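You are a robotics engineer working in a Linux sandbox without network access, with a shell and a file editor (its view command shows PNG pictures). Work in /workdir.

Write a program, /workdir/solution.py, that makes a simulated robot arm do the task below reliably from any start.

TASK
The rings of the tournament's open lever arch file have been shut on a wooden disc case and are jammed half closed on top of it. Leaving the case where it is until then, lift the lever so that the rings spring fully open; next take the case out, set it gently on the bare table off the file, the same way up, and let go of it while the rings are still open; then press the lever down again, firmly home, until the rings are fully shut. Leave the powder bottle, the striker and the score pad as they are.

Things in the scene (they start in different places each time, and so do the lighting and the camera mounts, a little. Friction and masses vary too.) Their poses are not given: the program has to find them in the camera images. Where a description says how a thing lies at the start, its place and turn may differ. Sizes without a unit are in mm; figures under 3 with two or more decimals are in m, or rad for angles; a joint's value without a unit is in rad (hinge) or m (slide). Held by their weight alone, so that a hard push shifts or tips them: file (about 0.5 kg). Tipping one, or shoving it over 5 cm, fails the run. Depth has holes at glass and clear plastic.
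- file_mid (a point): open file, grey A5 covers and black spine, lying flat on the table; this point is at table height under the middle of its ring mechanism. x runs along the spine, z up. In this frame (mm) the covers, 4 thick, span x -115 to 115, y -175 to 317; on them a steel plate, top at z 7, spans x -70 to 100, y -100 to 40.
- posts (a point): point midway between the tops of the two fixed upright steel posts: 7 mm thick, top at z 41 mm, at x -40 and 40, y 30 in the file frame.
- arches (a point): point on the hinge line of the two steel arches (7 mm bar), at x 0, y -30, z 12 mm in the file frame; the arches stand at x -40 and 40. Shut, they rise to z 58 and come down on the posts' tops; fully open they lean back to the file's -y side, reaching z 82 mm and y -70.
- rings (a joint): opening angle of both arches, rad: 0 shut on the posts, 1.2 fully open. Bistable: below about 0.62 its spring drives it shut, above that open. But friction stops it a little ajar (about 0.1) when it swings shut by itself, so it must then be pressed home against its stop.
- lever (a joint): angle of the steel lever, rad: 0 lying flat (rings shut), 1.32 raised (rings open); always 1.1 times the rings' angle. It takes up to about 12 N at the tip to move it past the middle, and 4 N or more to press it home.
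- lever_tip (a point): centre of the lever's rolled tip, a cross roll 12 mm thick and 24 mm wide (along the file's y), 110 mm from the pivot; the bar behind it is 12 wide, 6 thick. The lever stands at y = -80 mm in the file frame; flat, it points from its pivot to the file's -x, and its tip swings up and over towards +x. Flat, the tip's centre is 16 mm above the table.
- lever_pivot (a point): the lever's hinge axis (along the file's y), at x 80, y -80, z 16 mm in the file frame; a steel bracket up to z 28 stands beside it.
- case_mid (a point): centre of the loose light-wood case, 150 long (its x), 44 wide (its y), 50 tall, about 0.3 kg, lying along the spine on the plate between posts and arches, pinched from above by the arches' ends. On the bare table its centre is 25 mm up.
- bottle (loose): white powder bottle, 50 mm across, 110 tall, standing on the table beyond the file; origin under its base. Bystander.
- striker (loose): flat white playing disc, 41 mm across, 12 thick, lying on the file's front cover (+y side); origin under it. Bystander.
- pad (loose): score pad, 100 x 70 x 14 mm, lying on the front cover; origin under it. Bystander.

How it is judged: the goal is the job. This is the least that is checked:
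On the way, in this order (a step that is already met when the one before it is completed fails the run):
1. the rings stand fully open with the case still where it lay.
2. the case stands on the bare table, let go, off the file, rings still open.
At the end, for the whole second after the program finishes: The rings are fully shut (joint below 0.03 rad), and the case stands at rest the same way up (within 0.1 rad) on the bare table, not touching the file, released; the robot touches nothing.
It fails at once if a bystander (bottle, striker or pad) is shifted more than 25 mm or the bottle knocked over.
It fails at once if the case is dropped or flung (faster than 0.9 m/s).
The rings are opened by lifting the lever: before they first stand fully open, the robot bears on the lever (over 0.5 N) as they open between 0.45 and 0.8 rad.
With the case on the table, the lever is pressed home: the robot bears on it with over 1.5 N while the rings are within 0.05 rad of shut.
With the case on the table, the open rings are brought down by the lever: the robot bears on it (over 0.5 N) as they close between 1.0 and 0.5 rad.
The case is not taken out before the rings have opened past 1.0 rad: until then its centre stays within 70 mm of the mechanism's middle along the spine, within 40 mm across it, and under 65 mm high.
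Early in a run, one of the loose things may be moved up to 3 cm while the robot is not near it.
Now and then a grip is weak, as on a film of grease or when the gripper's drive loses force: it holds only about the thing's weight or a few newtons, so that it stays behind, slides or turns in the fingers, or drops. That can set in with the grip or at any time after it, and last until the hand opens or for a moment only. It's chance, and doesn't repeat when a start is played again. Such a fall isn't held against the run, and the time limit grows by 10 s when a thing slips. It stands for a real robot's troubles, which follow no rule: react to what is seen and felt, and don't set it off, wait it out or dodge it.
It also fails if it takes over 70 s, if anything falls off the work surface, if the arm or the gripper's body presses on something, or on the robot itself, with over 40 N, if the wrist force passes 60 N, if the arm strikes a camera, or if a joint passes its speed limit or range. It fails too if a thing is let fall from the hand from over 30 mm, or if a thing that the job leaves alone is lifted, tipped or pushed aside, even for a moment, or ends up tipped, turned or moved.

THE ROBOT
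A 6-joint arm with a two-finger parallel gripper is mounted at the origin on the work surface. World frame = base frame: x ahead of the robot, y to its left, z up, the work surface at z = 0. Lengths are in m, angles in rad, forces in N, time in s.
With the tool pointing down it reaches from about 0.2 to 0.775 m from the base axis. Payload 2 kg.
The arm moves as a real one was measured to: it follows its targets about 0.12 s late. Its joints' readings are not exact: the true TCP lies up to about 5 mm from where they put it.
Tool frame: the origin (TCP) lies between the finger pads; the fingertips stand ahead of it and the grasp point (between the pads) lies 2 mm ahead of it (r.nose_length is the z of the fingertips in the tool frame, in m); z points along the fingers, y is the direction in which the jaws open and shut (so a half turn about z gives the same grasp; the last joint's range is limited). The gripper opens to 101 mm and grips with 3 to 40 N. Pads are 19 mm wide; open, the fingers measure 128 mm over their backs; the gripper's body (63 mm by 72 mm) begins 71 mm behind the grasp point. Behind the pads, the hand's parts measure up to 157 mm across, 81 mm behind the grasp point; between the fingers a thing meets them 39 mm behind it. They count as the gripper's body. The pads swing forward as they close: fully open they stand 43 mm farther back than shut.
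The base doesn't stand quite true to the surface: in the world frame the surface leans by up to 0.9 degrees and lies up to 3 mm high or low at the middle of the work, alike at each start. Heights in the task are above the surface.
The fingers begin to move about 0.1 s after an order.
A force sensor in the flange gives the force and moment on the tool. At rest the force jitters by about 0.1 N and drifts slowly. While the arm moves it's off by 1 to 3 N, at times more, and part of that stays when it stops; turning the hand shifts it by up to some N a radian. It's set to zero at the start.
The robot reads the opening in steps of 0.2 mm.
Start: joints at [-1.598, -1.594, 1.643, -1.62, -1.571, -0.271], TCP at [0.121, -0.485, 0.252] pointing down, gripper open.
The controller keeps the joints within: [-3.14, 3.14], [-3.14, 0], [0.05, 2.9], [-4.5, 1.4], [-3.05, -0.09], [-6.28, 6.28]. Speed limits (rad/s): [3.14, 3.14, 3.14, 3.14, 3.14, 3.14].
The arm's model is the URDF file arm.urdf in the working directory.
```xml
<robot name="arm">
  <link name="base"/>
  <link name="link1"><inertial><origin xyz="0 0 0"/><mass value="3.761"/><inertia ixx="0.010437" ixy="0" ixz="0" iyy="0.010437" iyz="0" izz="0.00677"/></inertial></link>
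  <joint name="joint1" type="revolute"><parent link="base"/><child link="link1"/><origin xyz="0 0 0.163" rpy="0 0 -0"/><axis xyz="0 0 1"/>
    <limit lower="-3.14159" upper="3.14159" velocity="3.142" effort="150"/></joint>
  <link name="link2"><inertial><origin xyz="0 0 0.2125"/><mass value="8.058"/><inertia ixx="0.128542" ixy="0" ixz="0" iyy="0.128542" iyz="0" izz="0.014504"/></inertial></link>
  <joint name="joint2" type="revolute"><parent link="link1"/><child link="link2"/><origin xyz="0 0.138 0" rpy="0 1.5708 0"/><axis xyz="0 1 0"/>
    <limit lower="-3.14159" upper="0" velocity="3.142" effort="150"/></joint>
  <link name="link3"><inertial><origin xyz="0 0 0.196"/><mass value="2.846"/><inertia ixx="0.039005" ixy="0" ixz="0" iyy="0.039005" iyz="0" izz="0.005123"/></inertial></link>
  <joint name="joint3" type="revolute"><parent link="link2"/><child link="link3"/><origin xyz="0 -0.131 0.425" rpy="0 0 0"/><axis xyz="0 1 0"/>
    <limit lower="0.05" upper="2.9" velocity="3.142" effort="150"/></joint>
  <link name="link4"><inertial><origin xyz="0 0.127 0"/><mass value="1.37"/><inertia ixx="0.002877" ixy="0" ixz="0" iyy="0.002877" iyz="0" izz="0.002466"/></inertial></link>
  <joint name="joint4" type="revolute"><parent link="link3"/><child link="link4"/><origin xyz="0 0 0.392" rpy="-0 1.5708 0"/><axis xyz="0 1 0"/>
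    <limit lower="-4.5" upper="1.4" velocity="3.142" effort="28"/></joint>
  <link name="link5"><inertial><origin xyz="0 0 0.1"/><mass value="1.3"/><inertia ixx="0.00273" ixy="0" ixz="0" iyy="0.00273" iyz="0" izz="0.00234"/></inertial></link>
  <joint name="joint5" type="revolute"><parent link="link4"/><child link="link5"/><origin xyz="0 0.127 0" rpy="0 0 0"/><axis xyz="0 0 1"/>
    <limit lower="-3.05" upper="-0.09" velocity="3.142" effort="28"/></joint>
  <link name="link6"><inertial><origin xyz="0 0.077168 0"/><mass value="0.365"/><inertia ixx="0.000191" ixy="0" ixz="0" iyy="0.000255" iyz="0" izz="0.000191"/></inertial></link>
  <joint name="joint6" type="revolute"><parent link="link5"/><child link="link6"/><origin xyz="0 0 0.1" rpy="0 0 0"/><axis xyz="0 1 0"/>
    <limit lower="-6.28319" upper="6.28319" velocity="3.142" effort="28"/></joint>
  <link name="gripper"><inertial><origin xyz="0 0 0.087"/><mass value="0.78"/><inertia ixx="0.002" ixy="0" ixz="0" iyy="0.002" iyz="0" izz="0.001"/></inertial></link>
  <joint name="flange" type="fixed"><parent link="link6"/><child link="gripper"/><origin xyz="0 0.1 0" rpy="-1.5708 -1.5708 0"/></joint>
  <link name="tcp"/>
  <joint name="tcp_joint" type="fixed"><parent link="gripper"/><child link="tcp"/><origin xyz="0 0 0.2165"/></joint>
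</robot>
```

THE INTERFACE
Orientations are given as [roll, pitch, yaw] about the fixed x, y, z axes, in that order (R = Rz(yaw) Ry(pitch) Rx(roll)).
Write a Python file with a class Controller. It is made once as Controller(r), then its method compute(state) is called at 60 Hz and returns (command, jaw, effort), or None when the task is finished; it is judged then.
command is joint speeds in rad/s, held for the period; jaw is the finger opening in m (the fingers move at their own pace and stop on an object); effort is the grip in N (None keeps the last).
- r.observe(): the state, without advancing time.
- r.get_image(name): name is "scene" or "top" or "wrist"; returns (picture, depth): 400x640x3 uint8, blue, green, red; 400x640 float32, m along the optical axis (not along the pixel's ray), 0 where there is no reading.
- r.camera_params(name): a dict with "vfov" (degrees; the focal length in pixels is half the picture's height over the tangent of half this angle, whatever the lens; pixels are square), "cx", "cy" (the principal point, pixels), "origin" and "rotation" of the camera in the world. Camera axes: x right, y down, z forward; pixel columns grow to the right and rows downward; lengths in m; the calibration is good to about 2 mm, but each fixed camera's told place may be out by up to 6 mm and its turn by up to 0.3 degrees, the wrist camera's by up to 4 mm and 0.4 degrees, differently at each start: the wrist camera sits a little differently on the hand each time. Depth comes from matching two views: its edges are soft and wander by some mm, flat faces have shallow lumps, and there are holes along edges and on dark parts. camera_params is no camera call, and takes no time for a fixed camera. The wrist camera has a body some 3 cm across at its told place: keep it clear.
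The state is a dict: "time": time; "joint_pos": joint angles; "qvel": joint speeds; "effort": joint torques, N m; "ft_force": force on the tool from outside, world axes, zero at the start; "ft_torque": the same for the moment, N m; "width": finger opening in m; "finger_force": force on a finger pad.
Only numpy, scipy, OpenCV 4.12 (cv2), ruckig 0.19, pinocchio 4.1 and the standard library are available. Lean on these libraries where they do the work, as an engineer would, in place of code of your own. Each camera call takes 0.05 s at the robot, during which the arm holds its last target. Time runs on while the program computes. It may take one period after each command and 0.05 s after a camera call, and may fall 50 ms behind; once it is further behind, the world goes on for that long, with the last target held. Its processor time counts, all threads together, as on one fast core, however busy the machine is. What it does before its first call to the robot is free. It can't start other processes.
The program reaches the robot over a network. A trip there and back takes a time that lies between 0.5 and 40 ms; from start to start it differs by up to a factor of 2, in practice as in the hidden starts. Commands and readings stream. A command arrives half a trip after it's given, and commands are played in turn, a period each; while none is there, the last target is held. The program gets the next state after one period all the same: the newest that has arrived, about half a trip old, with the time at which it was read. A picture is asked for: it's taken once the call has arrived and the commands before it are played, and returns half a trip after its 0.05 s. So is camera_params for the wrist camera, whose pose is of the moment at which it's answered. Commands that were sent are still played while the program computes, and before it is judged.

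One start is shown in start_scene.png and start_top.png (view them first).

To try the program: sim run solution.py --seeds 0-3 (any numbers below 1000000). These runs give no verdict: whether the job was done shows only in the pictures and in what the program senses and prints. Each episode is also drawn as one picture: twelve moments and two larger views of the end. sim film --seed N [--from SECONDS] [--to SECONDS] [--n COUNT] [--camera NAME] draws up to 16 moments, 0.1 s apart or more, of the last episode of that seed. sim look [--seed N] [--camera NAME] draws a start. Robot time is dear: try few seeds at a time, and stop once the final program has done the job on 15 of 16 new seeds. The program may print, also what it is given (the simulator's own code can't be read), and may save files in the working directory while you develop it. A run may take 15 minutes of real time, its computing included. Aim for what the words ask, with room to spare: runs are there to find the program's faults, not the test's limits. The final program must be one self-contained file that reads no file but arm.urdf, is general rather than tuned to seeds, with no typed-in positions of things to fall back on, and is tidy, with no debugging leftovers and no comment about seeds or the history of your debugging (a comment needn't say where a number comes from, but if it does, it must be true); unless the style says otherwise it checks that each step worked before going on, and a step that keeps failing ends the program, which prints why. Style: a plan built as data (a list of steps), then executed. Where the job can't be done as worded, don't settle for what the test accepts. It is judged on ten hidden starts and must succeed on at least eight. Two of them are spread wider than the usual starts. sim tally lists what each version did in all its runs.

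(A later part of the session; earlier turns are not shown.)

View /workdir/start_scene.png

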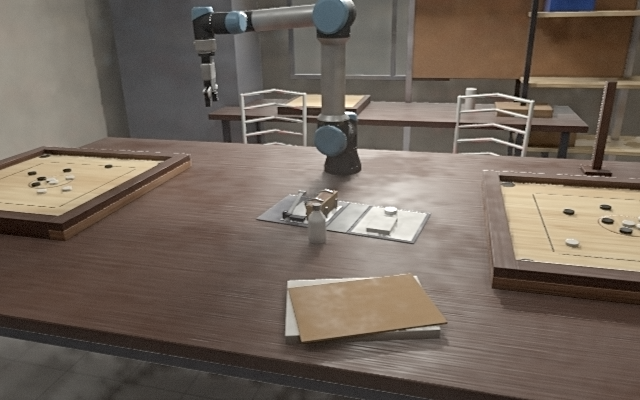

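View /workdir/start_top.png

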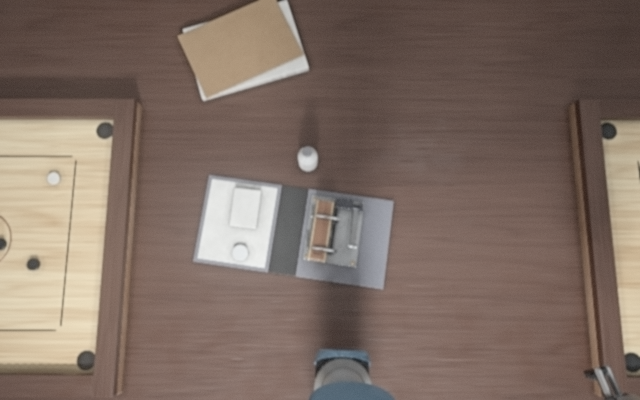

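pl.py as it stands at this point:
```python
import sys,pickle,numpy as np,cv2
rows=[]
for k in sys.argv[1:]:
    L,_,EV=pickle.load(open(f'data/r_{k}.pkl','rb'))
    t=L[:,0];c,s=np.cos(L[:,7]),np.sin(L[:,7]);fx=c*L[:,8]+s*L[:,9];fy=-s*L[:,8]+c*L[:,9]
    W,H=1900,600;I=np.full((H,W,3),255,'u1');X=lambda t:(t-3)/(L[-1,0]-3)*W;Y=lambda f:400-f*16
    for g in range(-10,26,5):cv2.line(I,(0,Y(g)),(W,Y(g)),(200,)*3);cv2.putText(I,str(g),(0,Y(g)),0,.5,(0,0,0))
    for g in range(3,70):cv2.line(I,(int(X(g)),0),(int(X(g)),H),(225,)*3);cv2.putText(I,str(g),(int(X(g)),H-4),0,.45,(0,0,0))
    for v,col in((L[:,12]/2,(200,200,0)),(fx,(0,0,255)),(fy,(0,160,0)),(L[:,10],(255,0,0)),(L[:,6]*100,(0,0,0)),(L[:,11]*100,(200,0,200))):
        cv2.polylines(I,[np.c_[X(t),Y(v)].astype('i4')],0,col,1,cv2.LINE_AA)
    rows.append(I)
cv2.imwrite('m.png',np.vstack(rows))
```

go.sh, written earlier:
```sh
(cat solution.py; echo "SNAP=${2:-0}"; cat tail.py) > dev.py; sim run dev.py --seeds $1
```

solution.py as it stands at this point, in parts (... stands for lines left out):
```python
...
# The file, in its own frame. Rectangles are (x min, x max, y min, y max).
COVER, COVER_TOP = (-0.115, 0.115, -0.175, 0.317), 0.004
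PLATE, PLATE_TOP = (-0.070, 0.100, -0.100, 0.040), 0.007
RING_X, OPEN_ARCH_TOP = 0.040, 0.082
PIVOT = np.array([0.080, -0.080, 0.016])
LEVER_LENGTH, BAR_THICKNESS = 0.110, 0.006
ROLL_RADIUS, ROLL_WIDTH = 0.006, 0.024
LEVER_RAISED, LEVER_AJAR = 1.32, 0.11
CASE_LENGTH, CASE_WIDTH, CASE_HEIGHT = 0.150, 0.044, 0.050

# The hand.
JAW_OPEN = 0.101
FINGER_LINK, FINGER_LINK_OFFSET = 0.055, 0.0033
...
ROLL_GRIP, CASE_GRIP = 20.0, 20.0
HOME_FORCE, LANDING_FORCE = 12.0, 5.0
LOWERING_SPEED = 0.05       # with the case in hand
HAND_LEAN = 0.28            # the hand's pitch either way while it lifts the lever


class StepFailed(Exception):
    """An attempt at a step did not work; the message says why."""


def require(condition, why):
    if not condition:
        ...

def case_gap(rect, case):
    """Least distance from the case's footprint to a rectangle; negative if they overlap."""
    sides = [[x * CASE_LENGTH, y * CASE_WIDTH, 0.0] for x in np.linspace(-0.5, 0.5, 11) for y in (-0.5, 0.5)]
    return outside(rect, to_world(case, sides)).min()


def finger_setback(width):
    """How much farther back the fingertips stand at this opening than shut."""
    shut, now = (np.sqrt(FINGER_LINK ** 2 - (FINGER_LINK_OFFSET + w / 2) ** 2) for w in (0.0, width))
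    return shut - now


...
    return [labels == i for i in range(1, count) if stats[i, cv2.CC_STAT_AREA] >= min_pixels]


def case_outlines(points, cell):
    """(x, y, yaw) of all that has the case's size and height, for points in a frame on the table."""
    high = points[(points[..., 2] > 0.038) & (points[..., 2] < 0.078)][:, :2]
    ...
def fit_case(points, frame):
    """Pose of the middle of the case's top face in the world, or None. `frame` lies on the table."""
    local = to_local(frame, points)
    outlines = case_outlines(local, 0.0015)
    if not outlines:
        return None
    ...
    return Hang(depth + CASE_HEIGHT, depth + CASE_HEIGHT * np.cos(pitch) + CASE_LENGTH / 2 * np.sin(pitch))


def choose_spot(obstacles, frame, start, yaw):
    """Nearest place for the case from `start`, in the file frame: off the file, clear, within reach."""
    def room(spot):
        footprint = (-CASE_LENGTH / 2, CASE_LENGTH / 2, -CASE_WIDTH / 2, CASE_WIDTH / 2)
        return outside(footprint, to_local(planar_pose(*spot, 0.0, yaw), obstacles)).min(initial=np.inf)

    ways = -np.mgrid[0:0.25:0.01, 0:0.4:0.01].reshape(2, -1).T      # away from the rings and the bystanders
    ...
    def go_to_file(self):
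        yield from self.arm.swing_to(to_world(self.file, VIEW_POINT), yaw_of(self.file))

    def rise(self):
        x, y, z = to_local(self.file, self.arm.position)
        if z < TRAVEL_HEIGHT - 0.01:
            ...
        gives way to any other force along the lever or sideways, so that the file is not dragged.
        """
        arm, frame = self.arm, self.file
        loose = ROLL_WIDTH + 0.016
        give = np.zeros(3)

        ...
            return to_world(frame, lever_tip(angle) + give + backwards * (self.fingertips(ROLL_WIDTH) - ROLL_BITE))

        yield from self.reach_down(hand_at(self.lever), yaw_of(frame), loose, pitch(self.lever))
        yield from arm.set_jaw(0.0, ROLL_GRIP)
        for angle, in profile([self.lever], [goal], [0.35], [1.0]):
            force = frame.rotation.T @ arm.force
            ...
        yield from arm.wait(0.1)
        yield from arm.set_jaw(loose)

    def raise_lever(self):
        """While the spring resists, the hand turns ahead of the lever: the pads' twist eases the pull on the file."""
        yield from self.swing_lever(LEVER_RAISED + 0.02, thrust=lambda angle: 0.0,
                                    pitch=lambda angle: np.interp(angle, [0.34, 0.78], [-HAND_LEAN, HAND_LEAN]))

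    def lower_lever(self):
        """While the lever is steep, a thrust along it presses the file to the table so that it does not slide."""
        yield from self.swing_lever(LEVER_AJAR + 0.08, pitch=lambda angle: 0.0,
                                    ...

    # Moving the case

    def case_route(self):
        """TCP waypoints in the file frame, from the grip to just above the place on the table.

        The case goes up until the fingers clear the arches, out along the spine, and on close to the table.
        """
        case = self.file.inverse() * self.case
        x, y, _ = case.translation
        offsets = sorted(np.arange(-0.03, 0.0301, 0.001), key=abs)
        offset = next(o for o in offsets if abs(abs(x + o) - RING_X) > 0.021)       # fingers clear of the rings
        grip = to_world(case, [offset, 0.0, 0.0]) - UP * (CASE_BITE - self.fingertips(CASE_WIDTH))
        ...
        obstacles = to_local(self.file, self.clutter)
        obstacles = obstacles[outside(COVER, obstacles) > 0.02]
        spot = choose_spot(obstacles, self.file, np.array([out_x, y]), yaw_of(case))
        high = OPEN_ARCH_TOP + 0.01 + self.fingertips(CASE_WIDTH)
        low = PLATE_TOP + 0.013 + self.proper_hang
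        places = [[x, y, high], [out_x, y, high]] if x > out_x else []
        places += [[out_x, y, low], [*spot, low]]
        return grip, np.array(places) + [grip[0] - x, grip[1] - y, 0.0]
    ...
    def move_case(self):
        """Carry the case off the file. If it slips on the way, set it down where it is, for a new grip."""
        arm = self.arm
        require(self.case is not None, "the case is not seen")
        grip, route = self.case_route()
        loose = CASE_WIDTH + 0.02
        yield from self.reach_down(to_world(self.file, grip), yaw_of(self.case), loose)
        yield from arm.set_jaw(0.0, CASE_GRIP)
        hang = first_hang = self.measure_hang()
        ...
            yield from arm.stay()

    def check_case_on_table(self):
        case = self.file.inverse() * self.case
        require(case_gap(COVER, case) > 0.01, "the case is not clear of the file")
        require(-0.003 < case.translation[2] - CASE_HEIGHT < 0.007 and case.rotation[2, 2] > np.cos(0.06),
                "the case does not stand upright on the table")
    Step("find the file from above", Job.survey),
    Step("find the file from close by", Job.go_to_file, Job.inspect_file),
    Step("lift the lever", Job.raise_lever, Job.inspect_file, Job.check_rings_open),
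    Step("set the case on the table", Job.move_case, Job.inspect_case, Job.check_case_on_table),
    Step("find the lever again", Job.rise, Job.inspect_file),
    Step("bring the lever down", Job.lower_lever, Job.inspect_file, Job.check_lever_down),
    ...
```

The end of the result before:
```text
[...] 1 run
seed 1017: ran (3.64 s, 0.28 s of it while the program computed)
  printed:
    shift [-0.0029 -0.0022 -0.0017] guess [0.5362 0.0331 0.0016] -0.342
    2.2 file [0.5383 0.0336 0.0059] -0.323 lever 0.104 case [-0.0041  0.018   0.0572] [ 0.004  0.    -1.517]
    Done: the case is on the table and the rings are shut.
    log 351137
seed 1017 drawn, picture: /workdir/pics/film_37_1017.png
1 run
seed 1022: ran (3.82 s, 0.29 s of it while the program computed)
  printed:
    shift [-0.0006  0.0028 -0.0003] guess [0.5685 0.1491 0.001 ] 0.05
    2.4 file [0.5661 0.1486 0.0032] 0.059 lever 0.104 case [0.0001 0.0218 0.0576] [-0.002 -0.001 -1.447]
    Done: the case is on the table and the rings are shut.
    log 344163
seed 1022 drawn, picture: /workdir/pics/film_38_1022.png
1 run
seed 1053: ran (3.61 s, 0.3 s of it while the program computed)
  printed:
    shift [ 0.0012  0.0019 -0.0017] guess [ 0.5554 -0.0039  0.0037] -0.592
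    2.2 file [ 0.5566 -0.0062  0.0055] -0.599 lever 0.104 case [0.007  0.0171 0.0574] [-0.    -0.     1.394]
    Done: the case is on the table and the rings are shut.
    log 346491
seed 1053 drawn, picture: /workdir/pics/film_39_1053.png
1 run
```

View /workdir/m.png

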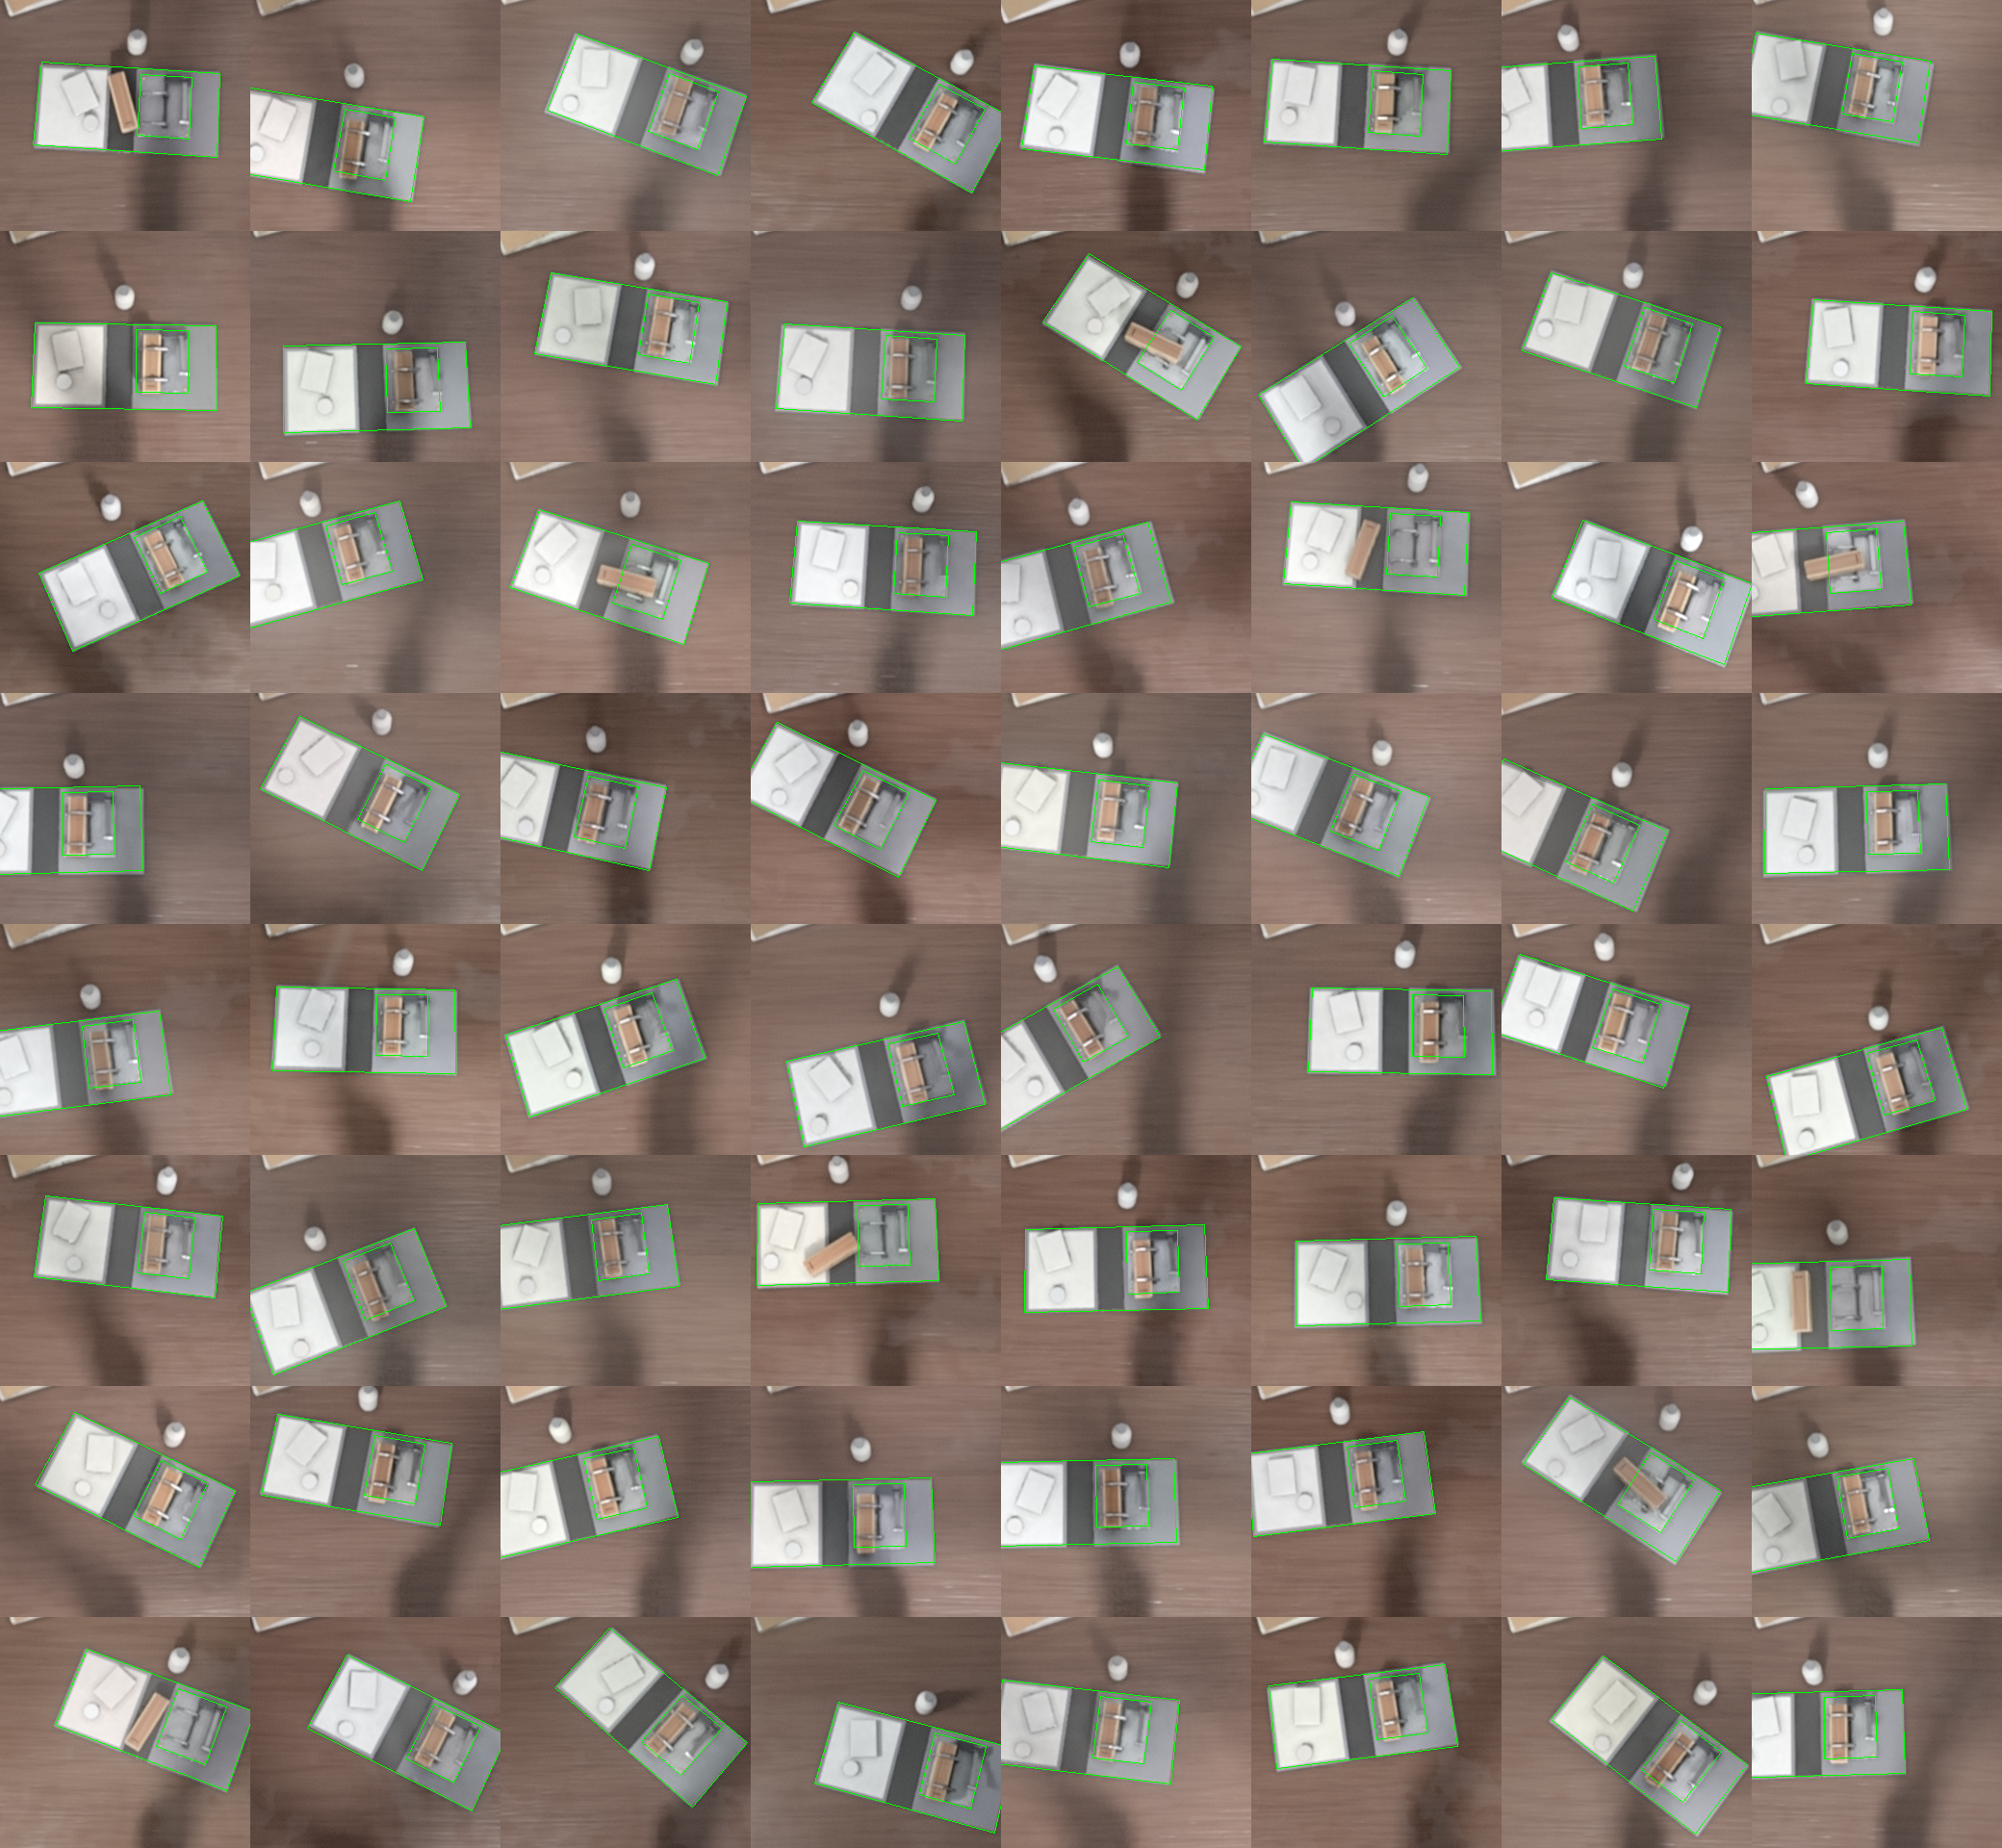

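```bash
cd /workdir; python3 - <<'E'
s=open('solution.py').read()
def rep(a,b):
    global s
    assert s.count(a)==1,a
    s=s.replace(a,b)
def between(a,b,new):
    global s
    i=s.index(a);j=s.index(b,i);s=s[:i]+new+s[j:]
rep("RING_X, OPEN_ARCH_TOP = 0.040, 0.082\n","RING_X, POST_Y = 0.040, 0.030\nOPEN_ARCH_Y, OPEN_ARCH_TOP = (-0.070, -0.030), 0.082\n")
between("HAND_LEAN = ","\n\n\nclass StepFailed",'''# The hand's pitch as it lifts the lever, as (lever angles, pitches).
LEAN_FROM_JAMMED = ((0.34, 0.78, 1.3), (-0.28, 0.28, 0.0))
LEAN_FROM_AJAR = ((0.22, 0.55, 1.3), (0.0, 0.4, 0.0))''')
rep("CASE_LENGTH, CASE_WIDTH, CASE_HEIGHT = 0.150, 0.044, 0.050\n","CASE_LENGTH, CASE_WIDTH, CASE_HEIGHT = 0.150, 0.044, 0.050\nCASE_FOOTPRINT = (-CASE_LENGTH / 2, CASE_LENGTH / 2, -CASE_WIDTH / 2, CASE_WIDTH / 2)\n")
rep("1.32, 0.11\n","1.32, 0.11\n\n# The case, in its own frame.\n")
between("    sides = [[x * CASE","\n\n\ndef finger_setback","    return outside(rect, to_world(case, grid_over(CASE_FOOTPRINT, 0.002))).min()")
rep("        footprint = (-CASE_LENGTH / 2, CASE_LENGTH / 2, -CASE_WIDTH / 2, CASE_WIDTH / 2)\n        return outside(footprint,","        return outside(CASE_FOOTPRINT,")
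rep("def case_outlines(points, cell):","def case_outlines(points, cell=0.0015):")
rep("case_outlines(local, 0.0015)","case_outlines(local)")
rep("def choose_spot",'''def choose_grip(case):
    """Where along the case, posed in the file frame, the fingers miss the open rings, nearest its middle."""
    rings = to_local(case, np.array([[x, y, case.translation[2]] for x in (-RING_X, RING_X)
                                     for y in (POST_Y, *np.linspace(*OPEN_ARCH_Y, 5))]))
    beside = rings[np.abs(rings[:, 1]) < 0.058, 0]

    def crowding(offset):
        return max(0.0, 0.019 - np.abs(beside - offset).min(initial=np.inf))

    return min(np.linspace(-0.04, 0.04, 81), key=lambda offset: (crowding(offset), abs(offset)))


def choose_spot''')
rep('''    def rise(self):''','''    def go_to_case(self):
        """Hover over the case or, if it has not been seen yet, over the middle of the covers."""
        x, y = (0.0, np.mean(COVER[2:])) if self.case is None else to_local(self.file, self.case.translation)[:2]
        yield from self.arm.move_to(to_world(self.file, [x, y, TRAVEL_HEIGHT]))

    def rise(self):''')
between("        loose = ROLL_WIDTH + 0.016","        yield from arm.set_jaw(0.0, ROLL_GRIP)",'''        crowded = self.case_crowds_lever()
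        loose = ROLL_WIDTH + (0.007 if crowded else 0.016)
        roll_to_tcp = [-0.005 if crowded else 0.0, 0.0, self.fingertips(ROLL_WIDTH) - ROLL_BITE]
        give = np.zeros(3)

        def hand_at(angle, short_by=0.0):
            lean = pin.rpy.rpyToMatrix(0.0, float(pitch(angle)), 0.0)
            return to_world(frame, lever_tip(angle) + give + lean @ roll_to_tcp - [short_by, 0.0, 0.0])

        yield from self.reach_down(hand_at(self.lever, 0.012 if crowded else 0.0), yaw_of(frame), loose,
                                   pitch(self.lever))
        if crowded:
            yield from arm.move_to(hand_at(self.lever), pitch=arm.pitch, speed=0.03)
''')
between("    def raise_lever","    def lower_lever",'''    def case_crowds_lever(self):
        """Whether the case is so near the roll that the fingers must come in sideways and pinch with their edges."""
        finger_room = (-0.045, 0.0, PIVOT[1], PIVOT[1] + 0.037)
        return (self.case is not None and lever_tip(self.lever)[2] - ROLL_BITE < PLATE_TOP + CASE_HEIGHT
                and case_gap(finger_room, self.file.inverse() * self.case) < 0)

    def raise_lever(self):
        """While the spring resists, the hand turns ahead of the lever: the pads' twist eases the pull on the file."""
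        lean = LEAN_FROM_JAMMED
        if self.lever < LEVER_AJAR + 0.1:
            print("Note: the rings are not resting on the case.")
            lean = LEAN_FROM_AJAR
        yield from self.swing_lever(LEVER_RAISED + 0.02, pitch=lambda angle: np.interp(angle, *lean),
                                    thrust=lambda angle: 0.0)

''')
between("    def case_route","        out_x = ",'''    def case_route(self, case):
        """The TCP's place for the grip, and its waypoints to just above the table, all in the file frame.

        The case goes up until it and the fingers clear the arches, out along the spine, and on close to the table.
        """
        x, y, _ = case.translation
        grip = to_world(case, [choose_grip(case), 0.0, self.fingertips(CASE_WIDTH) - CASE_BITE])
''')
rep('''        high = OPEN_ARCH_TOP + 0.01 + self.fingertips(CASE_WIDTH)
        low = PLATE_TOP + 0.013 + self.proper_hang
''','''        behind_arch = case_gap((-RING_X, np.inf, -np.inf, OPEN_ARCH_Y[1] + 0.003), case) < 0
        high = OPEN_ARCH_TOP + 0.01 + (self.proper_hang + 0.005 if behind_arch else self.fingertips(CASE_WIDTH))
        low = 0.023 + self.proper_hang
''')
rep('''        require(self.case is not None, "the case is not seen")
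        grip, route = self.case_route()
''','''        case = self.file.inverse() * self.case
        grip, route = self.case_route(case)
''')
rep("yaw_of(self.case), loose)","yaw_of(self.case), loose,\n                                   pitch=pin.rpy.matrixToRpy(case.rotation)[1])")
rep('''    Step("set the case on''','''    Step("find the case", Job.go_to_case, Job.inspect_case),
    Step("set the case on''')
open('solution.py','w').write(s)
E
python3 - <<'E'
from solution import *
A=Arm()
for R in(.36,.6,.7,.74,.77):
  for yaw in(-.8,0,.8):
    F=planar_pose(R,0,0,yaw);q=np.array([-.2,-1.59,1.64,-1.62,-1.57,-.27])
    try:
      q=A.inverse(to_world(F,VIEW_POINT),yaw,0,q)
      for l in(LEAN_FROM_JAMMED,LEAN_FROM_AJAR):
        for a in np.arange(.1,1.35,.05):q=A.inverse(to_world(F,lever_tip(a)),yaw,np.interp(a,*l),q)
      A.inverse(to_world(F,[.055,-.08,.17]),yaw,0,q)
    except StepFailed:print('unreachable',R,yaw)
E
for s in 1017 1053 1042; do sh go.sh $s; done;  python3 pl.py $(ls -t data | head -3 | tr -dc '0-9\n')
```

View /workdir/m.png

```text
unreachable 0.77 0
unreachable 0.77 0.8
seed 1017: ran (45.34 s, 0.57 s of it while the program computed)
  peaks (forces smoothed over 0.04 s; joint_speed as a share of its limit): {'wrist_N': 23.41, 'joint_speed': 0.41}
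  printed:
    shift [-0.0029 -0.0022 -0.0017] guess [0.5362 0.0331 0.0016] -0.342
    2.2 file [0.5383 0.0334 0.0059] -0.321 lever 0.100 case [-0.004   0.0185  0.0572] [ 0.     0.001 -1.519]
    Note: the rings are not resting on the case.
    12.0 file [0.5399 0.0327 0.006 ] -0.312 lever 1.312 case [-0.0034  0.0183  0.0572] [ 0.004  0.002 -1.41 ]
    13.0 case [0.5399 0.0327 0.006 ] -0.312 lever 1.312 case [-0.003   0.0191  0.0572] [ 0.006 -0.001 -1.401]
    hang (np.float64(0.036), np.float64(0.0369)); hang (np.float64(0.0358), np.float64(0.0365)); hang (np.float64(0.036), np.float64(0.0366)); hang (np.float64(0.0361), np.float64(0.0369)); hang (np.float64(0.0361), np.float64(0.0369)); 25.9 case [0.5399 0.0327 0.006 ] -0.312 lever 1.312 case [-0.1848  0.0174  0.0517] [-0.004 -0.005 -1.393]
    28.0 file [0.5399 0.0327 0.0059] -0.311 lever 1.308 case [0. 0. 0.] [ 0. -0.  0.]
    36.2 file [0.5399 0.0327 0.0059] -0.312 lever 0.100 case [0. 0. 0.] [ 0. -0.  0.]
    43.9 file [0.54   0.0328 0.0059] -0.311 lever 0.000 case [0. 0. 0.] [ 0. -0.  0.]
    Done: the case is on the table and the rings are shut.
    log 351137
seed 1017 drawn, picture: /workdir/pics/film_40_1017.png
1 run
seed 1053: ran (46.99 s, 0.57 s of it while the program computed)
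  peaks (forces smoothed over 0.04 s; joint_speed as a share of its limit): {'wrist_N': 19.28, 'joint_speed': 0.41}
  printed:
    shift [ 0.0012  0.0019 -0.0017] guess [ 0.5554 -0.0039  0.0037] -0.592
    2.2 file [ 0.5566 -0.0062  0.0055] -0.599 lever 0.104 case [0.007  0.0171 0.0574] [-0.    -0.     1.394]
    Note: the rings are not resting on the case.
    11.9 file [ 0.5589 -0.0086  0.0056] -0.583 lever 1.292 case [0.0079 0.0182 0.0574] [ 0.004 -0.     1.43 ]
    12.8 case [ 0.5589 -0.0086  0.0056] -0.583 lever 1.292 case [0.008  0.0185 0.0576] [-0.001 -0.001  1.426]
    hang (np.float64(0.0354), np.float64(0.0355)); hang (np.float64(0.0374), np.float64(0.039)); hang (np.float64(0.0376), np.float64(0.0391)); hang (np.float64(0.0378), np.float64(0.0392)); hang (np.float64(0.0376), np.float64(0.0391)); 27.4 case [ 0.5589 -0.0086  0.0056] -0.583 lever 1.292 case [-0.1844  0.019   0.0507] [-0.009 -0.001  1.423]
    29.6 file [ 0.5591 -0.0089  0.0056] -0.583 lever 1.288 case [0. 0. 0.] [ 0. -0.  0.]
    37.8 file [ 0.5586 -0.0084  0.0056] -0.583 lever 0.104 case [0. 0. 0.] [ 0. -0.  0.]
    45.6 file [ 0.559  -0.0087  0.0056] -0.583 lever 0.000 case [0. 0. 0.] [ 0. -0.  0.]
    Done: the case is on the table and the rings are shut.
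    log 346491
seed 1053 drawn, picture: /workdir/pics/film_41_1053.png
1 run
seed 1042: ran (43.56 s, 0.58 s of it while the program computed)
  peaks (forces smoothed over 0.04 s; joint_speed as a share of its limit): {'wrist_N': 16.72, 'joint_speed': 0.41}
  printed:
    shift [0.0018 0.0014 0.0012] guess [0.6185 0.0441 0.0001] 0.05
    2.2 file [0.622  0.0392 0.0062] 0.060 lever 0.104 case [-0.0367  0.111   0.0559] [-0.014 -0.019 -1.048]
    Note: the rings are not resting on the case.
    11.4 file [0.6256 0.0391 0.0062] 0.078 lever 1.296 case [-0.037   0.1113  0.0559] [-0.017 -0.019 -1.044]
    12.7 case [0.6256 0.0391 0.0062] 0.078 lever 1.296 case [-0.0358  0.1123  0.0567] [-0.014 -0.019 -1.047]
    hang (np.float64(0.0352), np.float64(0.036)); hang (np.float64(0.0349), np.float64(0.0357)); hang (np.float64(0.0351), np.float64(0.0358)); hang (np.float64(0.0353), np.float64(0.036)); hang (np.float64(0.0353), np.float64(0.0363)); 24.4 case [0.6256 0.0391 0.0062] 0.078 lever 1.296 case [-0.2161  0.1121  0.0518] [ 0.001  0.004 -1.044]
    26.1 file [0.6257 0.0389 0.0063] 0.079 lever 1.296 case [0. 0. 0.] [ 0. -0.  0.]
    34.4 file [0.6248 0.0388 0.0063] 0.076 lever 0.104 case [0. 0. 0.] [ 0. -0.  0.]
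    42.1 file [0.6254 0.039  0.0063] 0.076 lever 0.000 case [0. 0. 0.] [ 0. -0.  0.]
    Done: the case is on the table and the rings are shut.
    log 365182
seed 1042 drawn, picture: /workdir/pics/film_42_1042.png
1 run
```

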